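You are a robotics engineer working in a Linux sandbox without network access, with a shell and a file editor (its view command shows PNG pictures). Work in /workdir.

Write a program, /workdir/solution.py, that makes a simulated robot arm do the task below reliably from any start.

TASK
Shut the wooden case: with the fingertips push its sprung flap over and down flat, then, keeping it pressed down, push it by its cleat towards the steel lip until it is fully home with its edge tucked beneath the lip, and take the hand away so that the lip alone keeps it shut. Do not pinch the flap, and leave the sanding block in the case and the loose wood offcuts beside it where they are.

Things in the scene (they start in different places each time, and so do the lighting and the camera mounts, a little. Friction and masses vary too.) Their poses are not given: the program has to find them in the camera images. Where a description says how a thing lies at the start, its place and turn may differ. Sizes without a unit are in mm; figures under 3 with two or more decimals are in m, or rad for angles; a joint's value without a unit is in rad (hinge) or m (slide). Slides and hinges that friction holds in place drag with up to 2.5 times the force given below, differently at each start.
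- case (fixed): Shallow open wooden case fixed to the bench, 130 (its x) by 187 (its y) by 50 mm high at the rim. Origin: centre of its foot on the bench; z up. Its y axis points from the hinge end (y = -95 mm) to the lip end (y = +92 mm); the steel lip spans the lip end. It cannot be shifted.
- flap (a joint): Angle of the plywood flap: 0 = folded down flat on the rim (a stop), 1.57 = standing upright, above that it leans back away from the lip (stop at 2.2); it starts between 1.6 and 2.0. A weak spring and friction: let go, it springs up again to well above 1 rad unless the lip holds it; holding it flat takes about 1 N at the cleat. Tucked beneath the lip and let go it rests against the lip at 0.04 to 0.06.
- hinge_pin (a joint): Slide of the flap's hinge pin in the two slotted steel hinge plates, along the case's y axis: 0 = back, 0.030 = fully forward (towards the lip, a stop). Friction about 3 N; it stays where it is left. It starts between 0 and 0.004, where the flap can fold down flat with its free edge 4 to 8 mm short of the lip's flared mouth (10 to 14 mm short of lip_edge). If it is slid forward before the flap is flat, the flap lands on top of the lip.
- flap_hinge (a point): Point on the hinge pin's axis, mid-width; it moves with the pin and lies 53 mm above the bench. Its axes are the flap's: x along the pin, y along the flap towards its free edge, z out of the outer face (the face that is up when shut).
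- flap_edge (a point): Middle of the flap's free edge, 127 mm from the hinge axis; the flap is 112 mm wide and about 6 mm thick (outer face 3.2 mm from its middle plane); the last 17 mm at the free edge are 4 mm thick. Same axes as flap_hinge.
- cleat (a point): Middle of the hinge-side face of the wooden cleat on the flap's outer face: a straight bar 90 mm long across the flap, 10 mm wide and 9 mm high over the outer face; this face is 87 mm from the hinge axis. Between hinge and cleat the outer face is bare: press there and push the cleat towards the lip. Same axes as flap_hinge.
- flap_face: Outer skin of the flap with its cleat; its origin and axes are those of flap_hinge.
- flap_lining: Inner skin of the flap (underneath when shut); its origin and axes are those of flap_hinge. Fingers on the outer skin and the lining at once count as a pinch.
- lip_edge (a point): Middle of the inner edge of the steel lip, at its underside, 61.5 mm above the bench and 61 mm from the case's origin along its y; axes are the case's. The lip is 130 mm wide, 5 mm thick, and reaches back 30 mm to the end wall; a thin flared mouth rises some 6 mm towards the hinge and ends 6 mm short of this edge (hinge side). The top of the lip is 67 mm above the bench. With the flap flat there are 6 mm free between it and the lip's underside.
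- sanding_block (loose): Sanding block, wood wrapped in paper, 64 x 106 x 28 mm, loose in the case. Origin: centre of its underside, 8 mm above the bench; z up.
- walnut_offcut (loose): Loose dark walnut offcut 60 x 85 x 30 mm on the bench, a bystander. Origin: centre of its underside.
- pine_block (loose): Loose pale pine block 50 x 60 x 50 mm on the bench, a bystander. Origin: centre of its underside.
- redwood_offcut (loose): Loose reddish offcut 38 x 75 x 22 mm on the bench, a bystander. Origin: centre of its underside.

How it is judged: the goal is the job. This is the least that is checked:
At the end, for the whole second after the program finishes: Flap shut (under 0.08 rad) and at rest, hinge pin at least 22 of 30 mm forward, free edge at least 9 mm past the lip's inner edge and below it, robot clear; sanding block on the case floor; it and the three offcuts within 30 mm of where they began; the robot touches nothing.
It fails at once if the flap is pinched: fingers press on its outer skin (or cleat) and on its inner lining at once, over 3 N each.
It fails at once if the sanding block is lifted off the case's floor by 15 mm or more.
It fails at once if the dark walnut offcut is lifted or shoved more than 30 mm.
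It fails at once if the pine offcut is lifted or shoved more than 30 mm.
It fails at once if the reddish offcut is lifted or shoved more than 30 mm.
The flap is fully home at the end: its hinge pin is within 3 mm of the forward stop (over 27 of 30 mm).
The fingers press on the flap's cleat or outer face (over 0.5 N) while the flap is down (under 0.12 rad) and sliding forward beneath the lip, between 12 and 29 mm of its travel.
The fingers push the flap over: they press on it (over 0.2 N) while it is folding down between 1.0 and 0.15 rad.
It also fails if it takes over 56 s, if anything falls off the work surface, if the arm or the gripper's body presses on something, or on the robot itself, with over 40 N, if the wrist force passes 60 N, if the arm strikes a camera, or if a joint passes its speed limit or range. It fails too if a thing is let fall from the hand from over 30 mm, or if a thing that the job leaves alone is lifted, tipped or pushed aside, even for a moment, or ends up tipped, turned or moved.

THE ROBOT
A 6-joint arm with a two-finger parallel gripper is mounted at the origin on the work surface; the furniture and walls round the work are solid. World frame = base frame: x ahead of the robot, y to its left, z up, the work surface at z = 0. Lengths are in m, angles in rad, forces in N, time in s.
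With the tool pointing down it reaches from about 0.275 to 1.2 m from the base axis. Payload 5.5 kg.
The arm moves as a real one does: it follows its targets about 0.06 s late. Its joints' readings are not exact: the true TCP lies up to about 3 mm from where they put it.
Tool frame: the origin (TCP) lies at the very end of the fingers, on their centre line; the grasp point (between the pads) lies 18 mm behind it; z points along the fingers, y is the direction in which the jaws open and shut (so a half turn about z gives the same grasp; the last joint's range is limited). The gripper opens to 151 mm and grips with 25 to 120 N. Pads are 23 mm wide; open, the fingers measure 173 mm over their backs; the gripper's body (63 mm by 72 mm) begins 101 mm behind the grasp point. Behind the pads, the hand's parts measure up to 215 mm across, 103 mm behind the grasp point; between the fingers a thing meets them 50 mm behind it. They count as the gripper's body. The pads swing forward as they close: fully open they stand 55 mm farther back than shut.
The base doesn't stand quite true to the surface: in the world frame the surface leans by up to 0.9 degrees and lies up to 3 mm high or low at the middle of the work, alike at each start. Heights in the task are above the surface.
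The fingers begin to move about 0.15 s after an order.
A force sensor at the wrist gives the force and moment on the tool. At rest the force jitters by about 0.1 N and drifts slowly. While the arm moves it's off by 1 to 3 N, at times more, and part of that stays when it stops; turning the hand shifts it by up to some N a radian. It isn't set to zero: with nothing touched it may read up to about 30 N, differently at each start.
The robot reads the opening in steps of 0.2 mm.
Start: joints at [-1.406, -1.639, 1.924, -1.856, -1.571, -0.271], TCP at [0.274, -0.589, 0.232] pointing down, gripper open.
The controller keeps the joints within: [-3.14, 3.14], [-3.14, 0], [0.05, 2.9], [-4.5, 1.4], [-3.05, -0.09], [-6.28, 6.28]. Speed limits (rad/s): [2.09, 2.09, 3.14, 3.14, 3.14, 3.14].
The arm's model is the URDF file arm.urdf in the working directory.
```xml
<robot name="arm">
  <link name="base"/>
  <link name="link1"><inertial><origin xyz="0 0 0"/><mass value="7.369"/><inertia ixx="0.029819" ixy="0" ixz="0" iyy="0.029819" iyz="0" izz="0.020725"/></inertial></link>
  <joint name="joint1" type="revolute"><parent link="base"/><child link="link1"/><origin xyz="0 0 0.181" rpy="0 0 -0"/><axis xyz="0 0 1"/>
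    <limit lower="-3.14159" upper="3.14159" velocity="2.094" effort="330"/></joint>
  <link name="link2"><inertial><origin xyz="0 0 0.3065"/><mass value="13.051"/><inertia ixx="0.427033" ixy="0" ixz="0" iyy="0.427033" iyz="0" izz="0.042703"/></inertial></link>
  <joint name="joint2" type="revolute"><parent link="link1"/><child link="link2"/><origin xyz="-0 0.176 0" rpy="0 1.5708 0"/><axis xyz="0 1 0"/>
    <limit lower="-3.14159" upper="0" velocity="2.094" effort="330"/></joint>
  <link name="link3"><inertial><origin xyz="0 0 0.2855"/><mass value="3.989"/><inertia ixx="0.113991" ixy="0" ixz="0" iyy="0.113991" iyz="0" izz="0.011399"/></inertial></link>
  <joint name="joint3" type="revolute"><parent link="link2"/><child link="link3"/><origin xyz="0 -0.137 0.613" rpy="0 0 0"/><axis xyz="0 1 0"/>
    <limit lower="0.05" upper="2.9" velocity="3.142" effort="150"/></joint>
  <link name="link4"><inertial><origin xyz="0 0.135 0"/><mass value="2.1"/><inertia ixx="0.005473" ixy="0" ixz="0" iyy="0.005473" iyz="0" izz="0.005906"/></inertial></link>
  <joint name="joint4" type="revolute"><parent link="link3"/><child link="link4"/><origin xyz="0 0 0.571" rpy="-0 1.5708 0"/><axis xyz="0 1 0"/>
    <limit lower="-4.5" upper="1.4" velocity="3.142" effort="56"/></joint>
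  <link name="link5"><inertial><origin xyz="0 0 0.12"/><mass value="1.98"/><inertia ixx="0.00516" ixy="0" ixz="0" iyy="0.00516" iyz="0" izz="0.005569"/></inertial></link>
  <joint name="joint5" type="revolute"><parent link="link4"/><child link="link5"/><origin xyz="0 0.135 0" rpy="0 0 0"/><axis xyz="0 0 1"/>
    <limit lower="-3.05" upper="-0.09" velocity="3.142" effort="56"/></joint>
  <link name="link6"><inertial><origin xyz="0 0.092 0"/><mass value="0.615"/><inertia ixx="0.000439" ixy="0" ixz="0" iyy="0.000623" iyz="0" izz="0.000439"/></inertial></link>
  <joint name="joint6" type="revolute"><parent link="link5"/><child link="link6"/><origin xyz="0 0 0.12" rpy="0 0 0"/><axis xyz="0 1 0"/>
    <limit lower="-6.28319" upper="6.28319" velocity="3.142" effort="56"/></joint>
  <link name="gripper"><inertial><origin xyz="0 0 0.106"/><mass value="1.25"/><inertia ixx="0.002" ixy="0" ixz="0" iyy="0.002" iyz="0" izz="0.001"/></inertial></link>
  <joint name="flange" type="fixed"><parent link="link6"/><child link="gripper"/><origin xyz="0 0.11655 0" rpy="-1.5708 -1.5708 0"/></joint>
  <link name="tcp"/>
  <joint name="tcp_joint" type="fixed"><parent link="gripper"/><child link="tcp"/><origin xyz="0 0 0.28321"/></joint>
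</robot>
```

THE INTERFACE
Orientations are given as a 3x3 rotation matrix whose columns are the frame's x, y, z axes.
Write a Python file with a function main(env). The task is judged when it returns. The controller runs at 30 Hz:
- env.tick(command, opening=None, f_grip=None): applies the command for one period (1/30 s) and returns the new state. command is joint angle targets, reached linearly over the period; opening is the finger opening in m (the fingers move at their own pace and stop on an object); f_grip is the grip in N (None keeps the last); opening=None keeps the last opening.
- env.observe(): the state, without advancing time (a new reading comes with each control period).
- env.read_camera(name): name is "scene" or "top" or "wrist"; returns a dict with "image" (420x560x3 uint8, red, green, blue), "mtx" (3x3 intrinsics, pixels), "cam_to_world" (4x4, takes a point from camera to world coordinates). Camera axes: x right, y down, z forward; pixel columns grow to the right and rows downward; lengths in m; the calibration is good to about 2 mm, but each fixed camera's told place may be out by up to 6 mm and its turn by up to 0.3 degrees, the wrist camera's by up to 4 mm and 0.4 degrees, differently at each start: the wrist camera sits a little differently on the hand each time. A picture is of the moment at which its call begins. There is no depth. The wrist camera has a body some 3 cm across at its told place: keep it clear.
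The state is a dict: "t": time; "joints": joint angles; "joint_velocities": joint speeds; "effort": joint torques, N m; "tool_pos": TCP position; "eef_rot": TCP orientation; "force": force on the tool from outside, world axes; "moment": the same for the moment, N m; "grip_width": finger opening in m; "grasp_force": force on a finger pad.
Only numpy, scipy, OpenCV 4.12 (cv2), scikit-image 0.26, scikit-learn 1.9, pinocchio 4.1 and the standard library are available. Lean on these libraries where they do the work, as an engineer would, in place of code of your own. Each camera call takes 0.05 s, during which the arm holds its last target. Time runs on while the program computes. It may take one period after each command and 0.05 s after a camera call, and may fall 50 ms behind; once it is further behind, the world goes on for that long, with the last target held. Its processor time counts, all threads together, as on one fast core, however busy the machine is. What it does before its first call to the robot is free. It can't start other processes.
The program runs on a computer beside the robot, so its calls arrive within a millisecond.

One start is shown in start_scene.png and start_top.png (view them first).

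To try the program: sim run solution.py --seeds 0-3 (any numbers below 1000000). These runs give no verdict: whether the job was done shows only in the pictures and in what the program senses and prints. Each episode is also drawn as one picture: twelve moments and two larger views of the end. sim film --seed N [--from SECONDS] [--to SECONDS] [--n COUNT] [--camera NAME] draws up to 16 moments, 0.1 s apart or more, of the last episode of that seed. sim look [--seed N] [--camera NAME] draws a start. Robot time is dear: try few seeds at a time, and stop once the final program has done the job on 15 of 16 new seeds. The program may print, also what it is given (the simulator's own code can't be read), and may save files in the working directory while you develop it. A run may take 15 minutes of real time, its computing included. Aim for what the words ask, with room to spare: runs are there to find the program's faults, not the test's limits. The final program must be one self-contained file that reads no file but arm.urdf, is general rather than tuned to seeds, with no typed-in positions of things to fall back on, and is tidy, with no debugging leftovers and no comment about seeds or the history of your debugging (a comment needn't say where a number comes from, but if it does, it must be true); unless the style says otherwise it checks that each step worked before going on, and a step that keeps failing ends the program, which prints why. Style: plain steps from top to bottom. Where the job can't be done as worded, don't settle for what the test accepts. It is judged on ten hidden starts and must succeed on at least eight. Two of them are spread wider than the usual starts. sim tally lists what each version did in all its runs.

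View /workdir/start_scene.png

View /workdir/start_top.png

```bash
cd /workdir; ls -la; sim --help; cat arm.urdf | head -5; nproc
```

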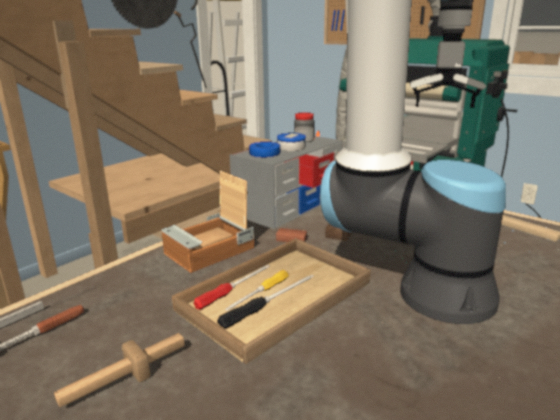

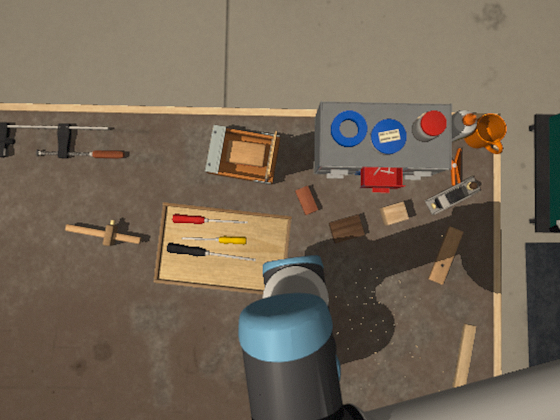

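```text
total 680
drwxr-xr-x  3 agent agent   4096 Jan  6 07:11 .
drwxr-xr-x 23 root  root    4096 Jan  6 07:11 ..
-rw-r--r--  1 agent agent   2863 Jan  1  1970 arm.urdf
drwxr-xr-x  2 agent agent   4096 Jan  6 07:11 pics
-rw-r--r--  1 agent agent 338885 Jan  1  1970 start_scene.png
-rw-r--r--  1 agent agent 336776 Jan  1  1970 start_top.png
usage: sim [-h] {run,look,film,tally} ...

positional arguments:
  {run,look,film,tally}

options:
  -h, --help            show this help message and exit
<robot name="arm">
  <link name="base"/>
  <link name="link1"><inertial><origin xyz="0 0 0"/><mass value="7.369"/><inertia ixx="0.029819" ixy="0" ixz="0" iyy="0.029819" iyz="0" izz="0.020725"/></inertial></link>
  <joint name="joint1" type="revolute"><parent link="base"/><child link="link1"/><origin xyz="0 0 0.181" rpy="0 0 -0"/><axis xyz="0 0 1"/>
    <limit lower="-3.14159" upper="3.14159" velocity="2.094" effort="330"/></joint>
4
```

```bash
cd /workdir; sim run --help; sim look --help; sim film --help; for s in 0 1 2 3 4 5 6 7; do sim look --seed $s --camera top; done; sim look --seed 0 --camera wrist; ls pics
```

```text
usage: sim run [-h] [--seeds SEEDS] [--film] program

positional arguments:
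  program

options:
  -h, --help     show this help message and exit
  --seeds SEEDS
  --film
usage: sim look [-h] [--seed SEED] [--camera CAMERA]

options:
  -h, --help       show this help message and exit
  --seed SEED
  --camera CAMERA
usage: sim film [-h] [--seed SEED] [--from START] [--to STOP] [--n N]
                [--camera CAMERA]

options:
  -h, --help       show this help message and exit
  --seed SEED
  --from START
  --to STOP
  --n N
  --camera CAMERA
picture: /workdir/pics/look_1.png
picture: /workdir/pics/look_2.png
picture: /workdir/pics/look_3.png
picture: /workdir/pics/look_4.png
picture: /workdir/pics/look_5.png
picture: /workdir/pics/look_6.png
picture: /workdir/pics/look_7.png
picture: /workdir/pics/look_8.png
picture: /workdir/pics/look_9.png
look_1.png
look_2.png
look_3.png
look_4.png
look_5.png
look_6.png
look_7.png
look_8.png
look_9.png
```

```bash
cd /workdir; python3 -c "
import cv2,numpy as np
I=[cv2.imread(f'pics/look_{i}.png') for i in range(1,10)]
print([i.shape for i in I])
I=[cv2.resize(i,(560,420)) for i in I]
cv2.imwrite('m.png',np.vstack([np.hstack(I[3*r:3*r+3]) for r in range(3)]))"
```

View /workdir/m.png

```text
[(420, 560, 3), (420, 560, 3), (420, 560, 3), (420, 560, 3), (420, 560, 3), (420, 560, 3), (420, 560, 3), (420, 560, 3), (420, 560, 3)]
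```

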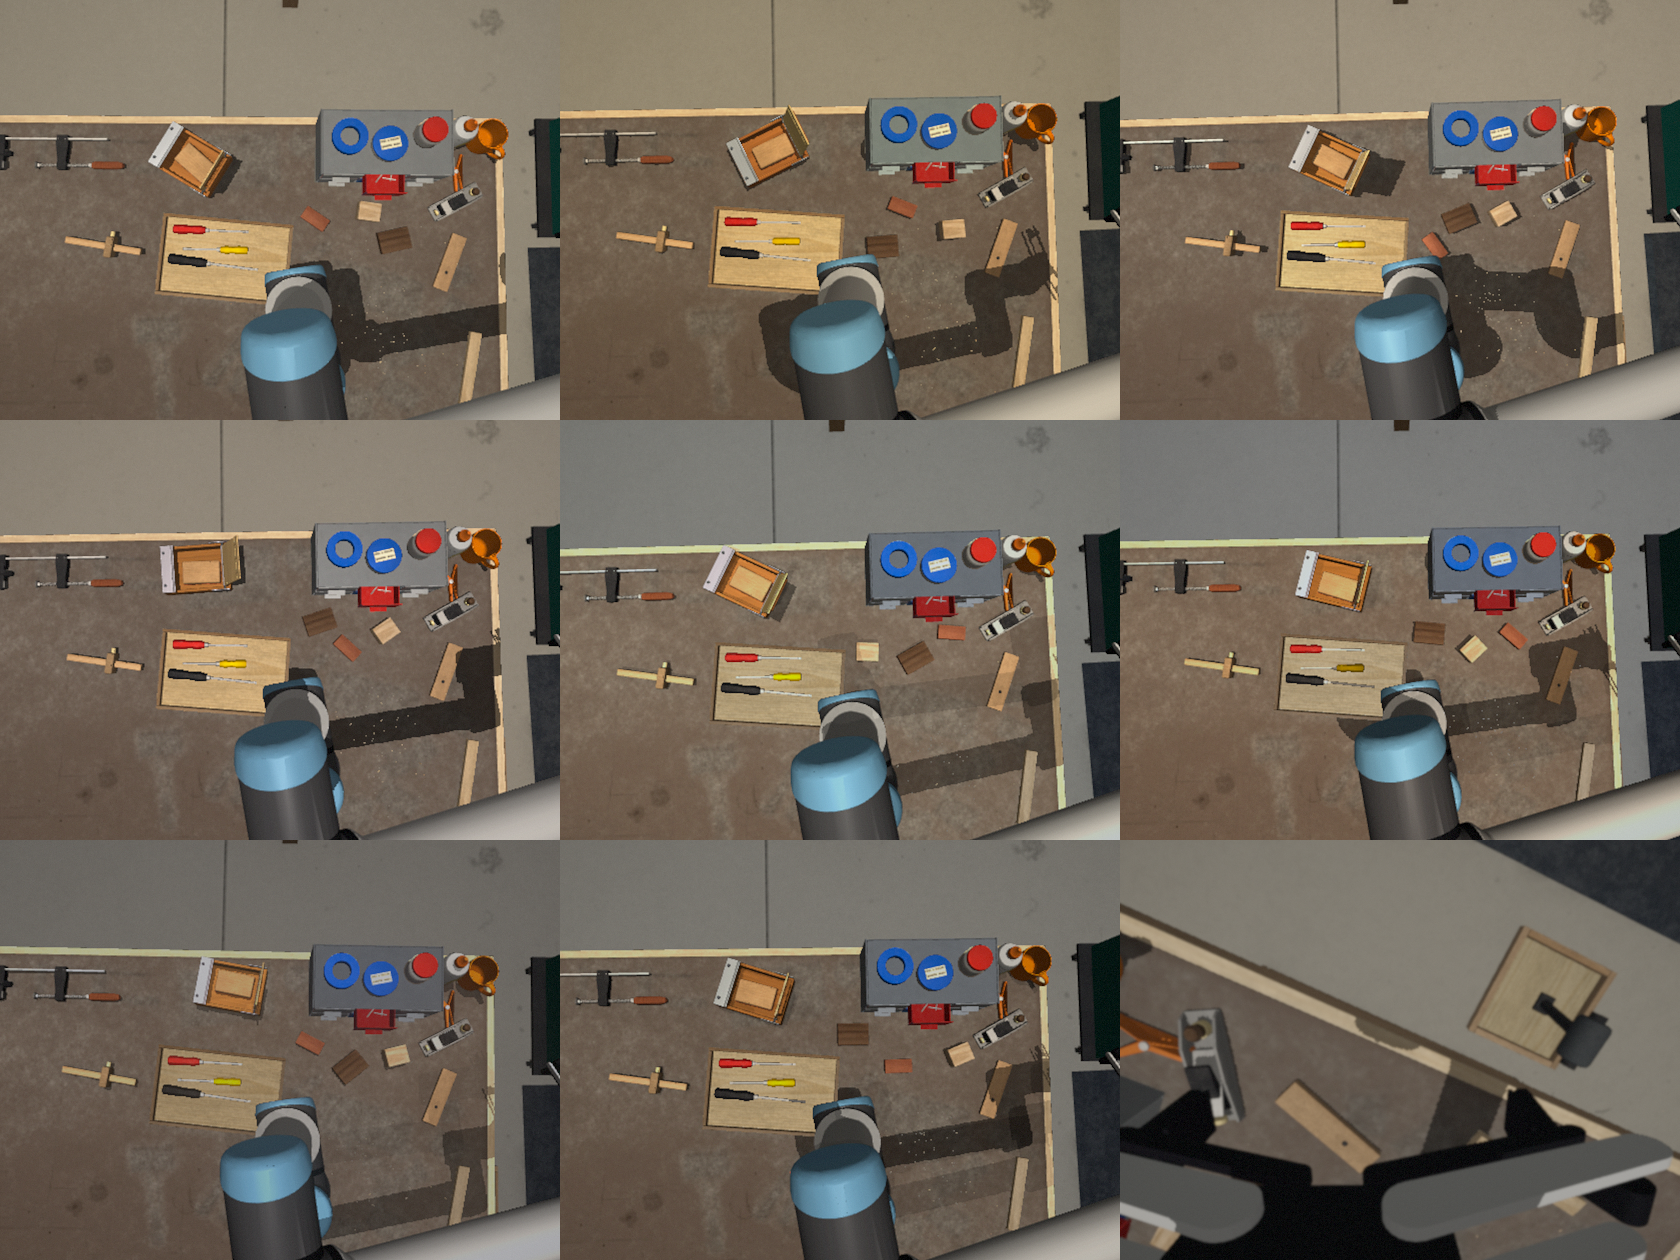

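```bash
cd /workdir; mkdir -p dev data; cat > dev/p0.py <<'E'
import numpy as np, pickle, time
def main(env):
    np.set_printoptions(precision=4,suppress=True)
    s=env.observe(); d={'s':s}
    for n in ('top','scene','wrist'):
        d[n]=env.read_camera(n); print(n,d[n]['mtx'],d[n]['cam_to_world'])
    print(s)
    T=np.eye(4);T[:3,:3]=s['eef_rot'];T[:3,3]=s['tool_pos']
    print(np.linalg.inv(T)@d['wrist']['cam_to_world'])
    pickle.dump(d,open('data/s_%d.pkl'%(time.time()*1000),'wb'))
E
sim run dev/p0.py --seeds 0; ls data
```

```text
seed 0: ran (1.45 s)
  peaks (forces smoothed over 0.04 s; joint_speed as a share of its limit): {'wrist_N': 0.03, 'joint_speed': 0.0}
  printed:
    top [[509.8192   0.     274.0947]
     [  0.     509.8192 200.8787]
     [  0.       0.       1.    ]] [[ 0.0027 -0.9975  0.0705  0.3396]
     [-1.     -0.0032 -0.0067  0.099 ]
     [ 0.0069 -0.0704 -0.9975  1.4379]
     [ 0.      0.      0.      1.    ]]
    scene [[457.9567   0.     271.3659]
     [  0.     457.9567 203.7391]
     [  0.       0.       1.    ]] [[-0.7775 -0.2192  0.5894 -0.2461]
     [-0.6284  0.3052 -0.7155  0.8407]
     [-0.0231 -0.9267 -0.3751  0.5318]
     [ 0.      0.      0.      1.    ]]
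    wrist [[359.6629   0.     279.2179]
     [  0.     359.6629 211.1091]
     [  0.       0.       1.    ]] [[-0.9067 -0.4    -0.1337  0.2903]
     [-0.4218  0.8597  0.2881 -0.6728]
     [-0.0003  0.3176 -0.9482  0.4555]
     [ 0.      0.      0.      1.    ]]
    {'t': 0.0, 'joints': array([-1.406 , -1.6387,  1.9242, -1.8563, -1.5708, -0.2711]), 'joint_velocities': array([ 0.0006, -0.0007, -0.0016, -0.0004, -0.0015,  0.0003]), 'effort': array([  0.1498, -40.8571, -47.0663,  -4.5136,  -0.0048,   0.0041]), 'tool_pos': array([ 0.2744, -0.5892,  0.232 ]), 'eef_rot': array([[ 0.4222, -0.9065, -0.    ],
           [-0.9065, -0.4222,  0.    ],
           [-0.    , -0.    , -1.    ]]), 'force': array([  3.3286,   6.165 , -10.3115]), 'moment': array([ 0.1944, -0.0161,  0.0542]), 'grasp_force': 0.0, 'grip_width': 0.150804}
    [[-0.0004 -0.9482 -0.3176  0.0825]
     [ 1.     -0.0003 -0.0004  0.0208]
     [ 0.0003 -0.3176  0.9482 -0.2235]
     [ 0.      0.      0.      1.    ]]
1 run
s_1799219553375.pkl
```

```bash
cd /workdir; python3 -c "
import cv2,numpy as np
I=[cv2.resize(cv2.imread(f'pics/look_{i}.png')[95:215,135:335],None,fx=3,fy=3,interpolation=cv2.INTER_CUBIC) for i in range(1,9)]
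I.append(cv2.resize(cv2.imread('start_scene.png')[155:275,150:350],None,fx=3,fy=3,interpolation=cv2.INTER_CUBIC))
cv2.imwrite('m.png',np.vstack([np.hstack(I[3*r:3*r+3]) for r in range(3)]))"
cat > dev/arm.py <<'E'
import numpy as np, pickle, time
import pinocchio as pin
from scipy.spatial.transform import Rotation as Rot
M=pin.buildModelFromUrdf('arm.urdf');D=M.createData();F=M.getFrameId('tcp')
def ik(p,R,q):
    q=q.copy()
    for _ in range(100):
        pin.framesForwardKinematics(M,D,q);T=D.oMf[F]
        e=np.r_[p-T.translation,pin.log3(R@T.rotation.T)]
        if np.linalg.norm(e)<1e-6:break
        J=pin.computeFrameJacobian(M,D,q,F,pin.LOCAL_WORLD_ALIGNED)
        d=np.linalg.solve(J,e);q+=d*min(1,.3/abs(d).max())
    return q
def down(a): return np.array([[np.cos(a),np.sin(a),0],[np.sin(a),-np.cos(a),0],[0,0,-1]])
def mv(env,q0,q1,o=None):
    n=int(30*max(.6,abs(q1-q0).max()*1.5))
    for i in range(1,n+1):
        u=i/n;env.tick(q0+(q1-q0)*(10*u**3-15*u**4+6*u**5),o)
    for i in range(10):env.tick(q1)
    return q1
E
cat dev/arm.py > dev/p1.py; cat >> dev/p1.py <<'E'
def main(env):
    s=env.observe();q=np.array(s['joints']);out=[env.read_camera('top')]
    q=mv(env,q,ik(s['tool_pos']+[0,0,.17],s['eef_rot'],q),0)
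    q1=q.copy();q1[0]=0.1;q1[5]=-1.5
    q=mv(env,q,ik(np.array([.55,.3,.4]),down(np.pi/2),q1))
    for p,a in [((.55,.3,.4),90),((.55,.33,.22),60),((.55,.3,.22),150),((.55,.15,.35),90),((.5,.1,.35),150)]:
        q=mv(env,q,ik(np.array(p),down(np.radians(a)),q))
        out.append(env.read_camera('wrist'));out.append(env.read_camera('scene'));print(env.observe())
    pickle.dump(out,open('data/p1.pkl','wb'))
E
sim run dev/p1.py --seeds 0 | cut -c1-250| tail -30
python3 -c "
import pickle,cv2,numpy as np
o=pickle.load(open('data/p1.pkl','rb'))
I=[o[i]['image'][...,::-1] for i in (1,3,5,7,9,4)]
cv2.imwrite('m2.png',np.vstack([np.hstack(I[3*r:3*r+3]) for r in range(2)]))"
```

View /workdir/m.png

View /workdir/m2.png

```text
           -3.01550366e-04,  7.58622897e-04]), 'effort': array([ 2.27653961e-01, -3.46718452e+01, -4.89870424e+01, -4.52762395e+00,
            2.32199233e-03, -9.40903573e-04]), 'tool_pos': array([0.54998626, 0.29999312, 0.39998814]), 'eef_rot': array([[ 3.44994757e-05,  9.99999999e-01, -3.20326055e-05],
           [ 9.99999999e-01, -3.44993904e-05,  2.66324403e-06],
           [ 2.66213893e-06, -3.20326974e-05, -9.99999999e-01]]), 'force': array([  1.19617481,   2.35917526, -10.65206241]), 'moment': array([ 0.06851579, -0.14697611, -0.0346603 ]), 'grasp_force': 0.0, 'grip_width': 0.0}
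    {'t': 6.05, 'joints': array([ 0.26573044, -1.64755625,  1.95428412, -1.87762907, -1.57079828,
           -0.78147932]), 'joint_velocities': array([-0.00084034,  0.00069502, -0.00048017,  0.00021871, -0.00185697,
            0.00124842]), 'effort': array([ 2.48438282e-01, -3.93095399e+01, -4.68603361e+01, -4.52770858e+00,
            6.91006190e-03, -1.67541525e-02]), 'tool_pos': array([0.55001956, 0.33002573, 0.22003732]), 'eef_rot': array([[ 4.99989426e-01,  8.66031502e-01,  1.01707471e-04],
           [ 8.66031505e-01, -4.99989431e-01,  2.56559195e-05],
           [ 7.30714950e-05,  7.52541856e-05, -9.99999994e-01]]), 'force': array([  0.74855626,   3.14395466, -10.32257993]), 'moment': array([ 0.03571744, -0.11209124, -0.02568391]), 'grasp_force': 0.0, 'grip_width': -0.0}
    {'t': 8.8833, 'joints': array([ 0.21790943, -1.67370508,  1.97780484, -1.87494201, -1.57079318,
           -2.4001028 ]), 'joint_velocities': array([ 2.09490035e-04,  1.78479883e-04, -3.98752824e-04,  7.99026492e-04,
            6.56648961e-05, -7.72122536e-04]), 'effort': array([ 2.38703178e-01, -3.67990477e+01, -4.68897120e+01, -4.51546077e+00,
            5.67277782e-03, -1.11741216e-02]), 'tool_pos': array([0.54999742, 0.29999915, 0.22002346]), 'eef_rot': array([[-8.66034581e-01,  4.99984102e-01,  4.41655787e-05],
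           [ 4.99984103e-01,  8.66034581e-01,  1.30006070e-05],
           [-3.17488216e-05,  3.33410625e-05, -9.99999999e-01]]), 'force': array([  3.47359875,   2.12975722, -10.27728   ]), 'moment': array([ 0.14324429, -0.20607883,  0.01743472]), 'grasp_force': 0.0, 'grip_width': 0.0}
    {'t': 10.4833, 'joints': array([-0.04391169, -1.8138111 ,  1.85975583, -1.61671102, -1.57084432,
           -1.61466015]), 'joint_velocities': array([-0.00185248,  0.00040008,  0.00036018,  0.00063182, -0.00174653,
            0.00104293]), 'effort': array([ 1.97992092e-01, -2.53163249e+01, -4.89202871e+01, -4.50562866e+00,
            2.12135888e-02, -7.29615143e-03]), 'tool_pos': array([0.54999332, 0.14998202, 0.34999737]), 'eef_rot': array([[ 4.78709493e-05,  9.99999998e-01, -3.21220040e-05],
           [ 9.99999998e-01, -4.78724470e-05, -4.66264307e-05],
           [-4.66279684e-05, -3.21197719e-05, -9.99999998e-01]]), 'force': array([  1.70965577,   2.59771143, -10.47439136]), 'moment': array([ 0.0629477 , -0.15104681, -0.02914277]), 'grasp_force': 0.0, 'grip_width': 0.0}
    {'t': 12.6167, 'joints': array([-0.15080866, -1.92334839,  1.93476362, -1.58223117, -1.57081089,
           -2.76880608]), 'joint_velocities': array([-8.44962726e-04, -1.04667362e-03,  9.85484283e-04, -3.95364398e-05,
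            7.30447527e-04, -1.60939247e-04]), 'effort': array([ 1.73593455e-01, -1.50283604e+01, -4.89900645e+01, -4.51856559e+00,
            1.20539346e-02,  3.49093783e-04]), 'tool_pos': array([0.50000572, 0.10000961, 0.35001956]), 'eef_rot': array([[-8.66027172e-01,  4.99996937e-01,  1.71987788e-05],
           [ 4.99996936e-01,  8.66027172e-01, -1.73394430e-05],
           [-2.35642782e-05, -6.41709203e-06, -1.00000000e+00]]), 'force': array([  3.94383952,   2.28129796, -10.41560205]), 'moment': array([ 0.15823505, -0.20572669,  0.00157346]), 'grasp_force': 0.0, 'grip_width': 0.0}
seed 0 drawn, picture: /workdir/pics/film_2_0.png
1 run
```

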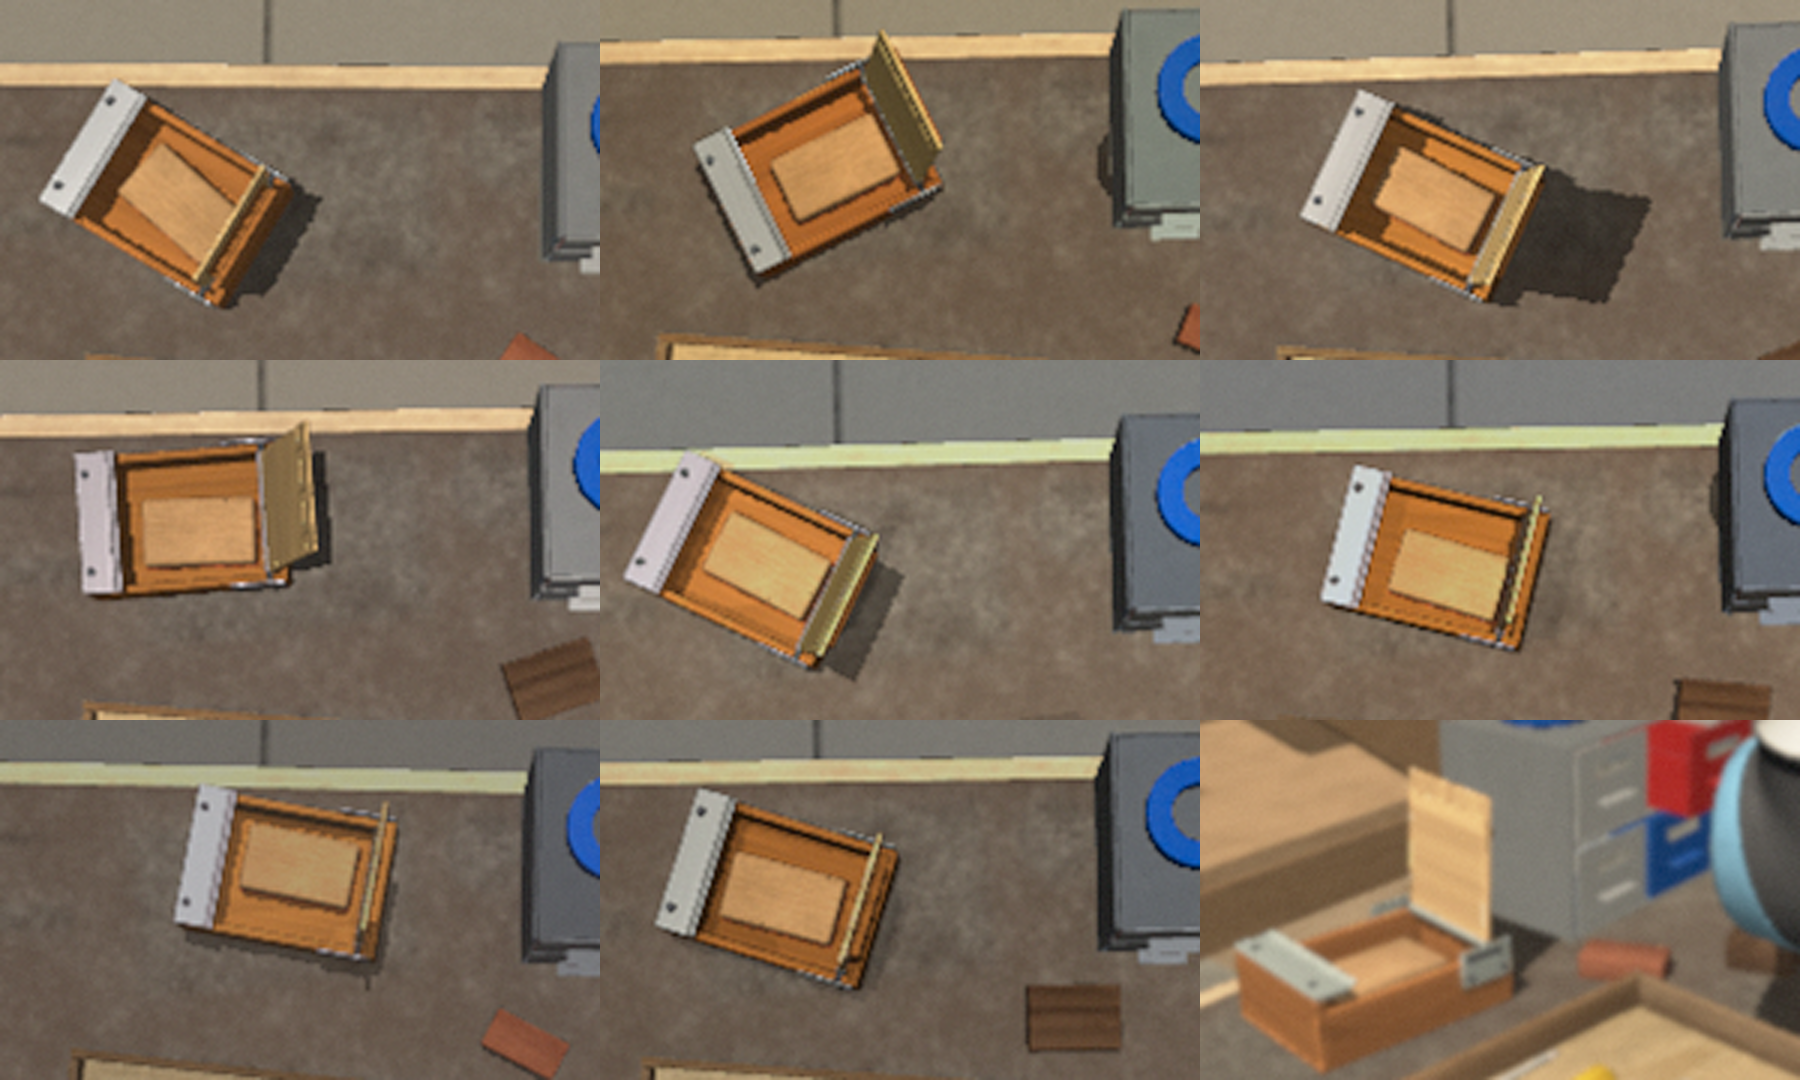

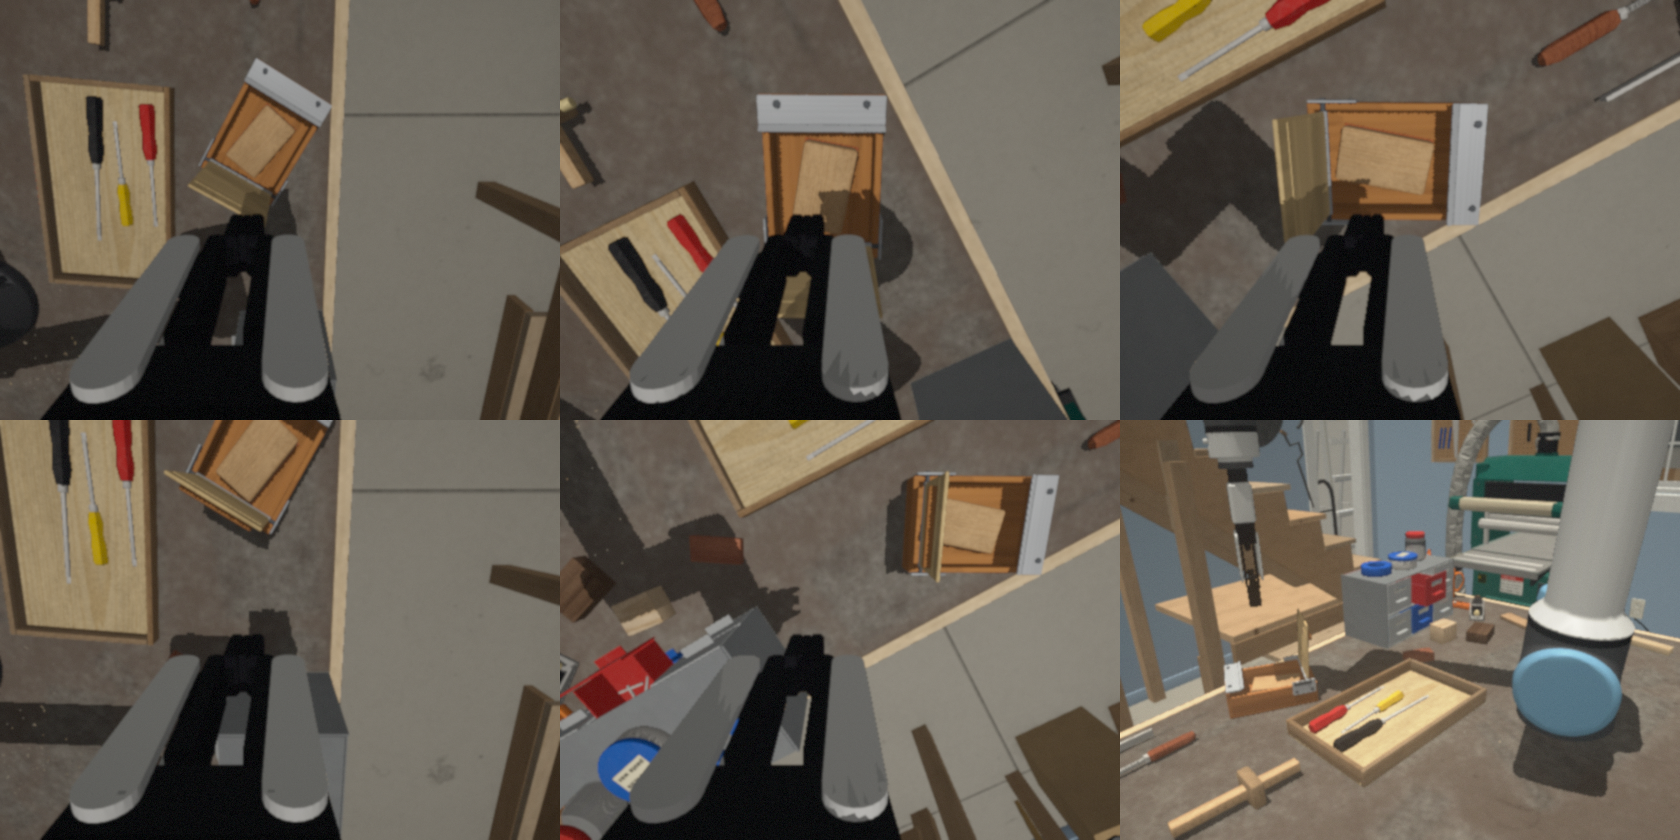

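```bash
cd /workdir; cat > dev/m1.py <<'E'
import pickle,cv2,numpy as np
o=pickle.load(open('data/p1.pkl','rb'))
def crop(i,x0,y0,w,h,k):
    im=cv2.resize(o[i]['image'][y0:y0+h,x0:x0+w,::-1],None,fx=k,fy=k,interpolation=cv2.INTER_CUBIC)
    for x in range((x0//20+1)*20,x0+w,20): cv2.putText(im,'|%d'%x,(int((x-x0+.5)*k)-2,12),0,.4,(0,255,255))
    for y in range((y0//20+1)*20,y0+h,20): cv2.putText(im,'-%d'%y,(0,int((y-y0+.5)*k)+3),0,.4,(0,255,255))
    return im
cv2.imwrite('m.png',np.vstack([np.hstack([crop(3,170,80,200,200,4),crop(5,140,80,250,200,4)]),np.hstack([crop(4,60,40,280,260,4)[:900],crop(6,60,40,170,260,4)[:900]])]))
E
python3 dev/m1.py
```

View /workdir/m.png

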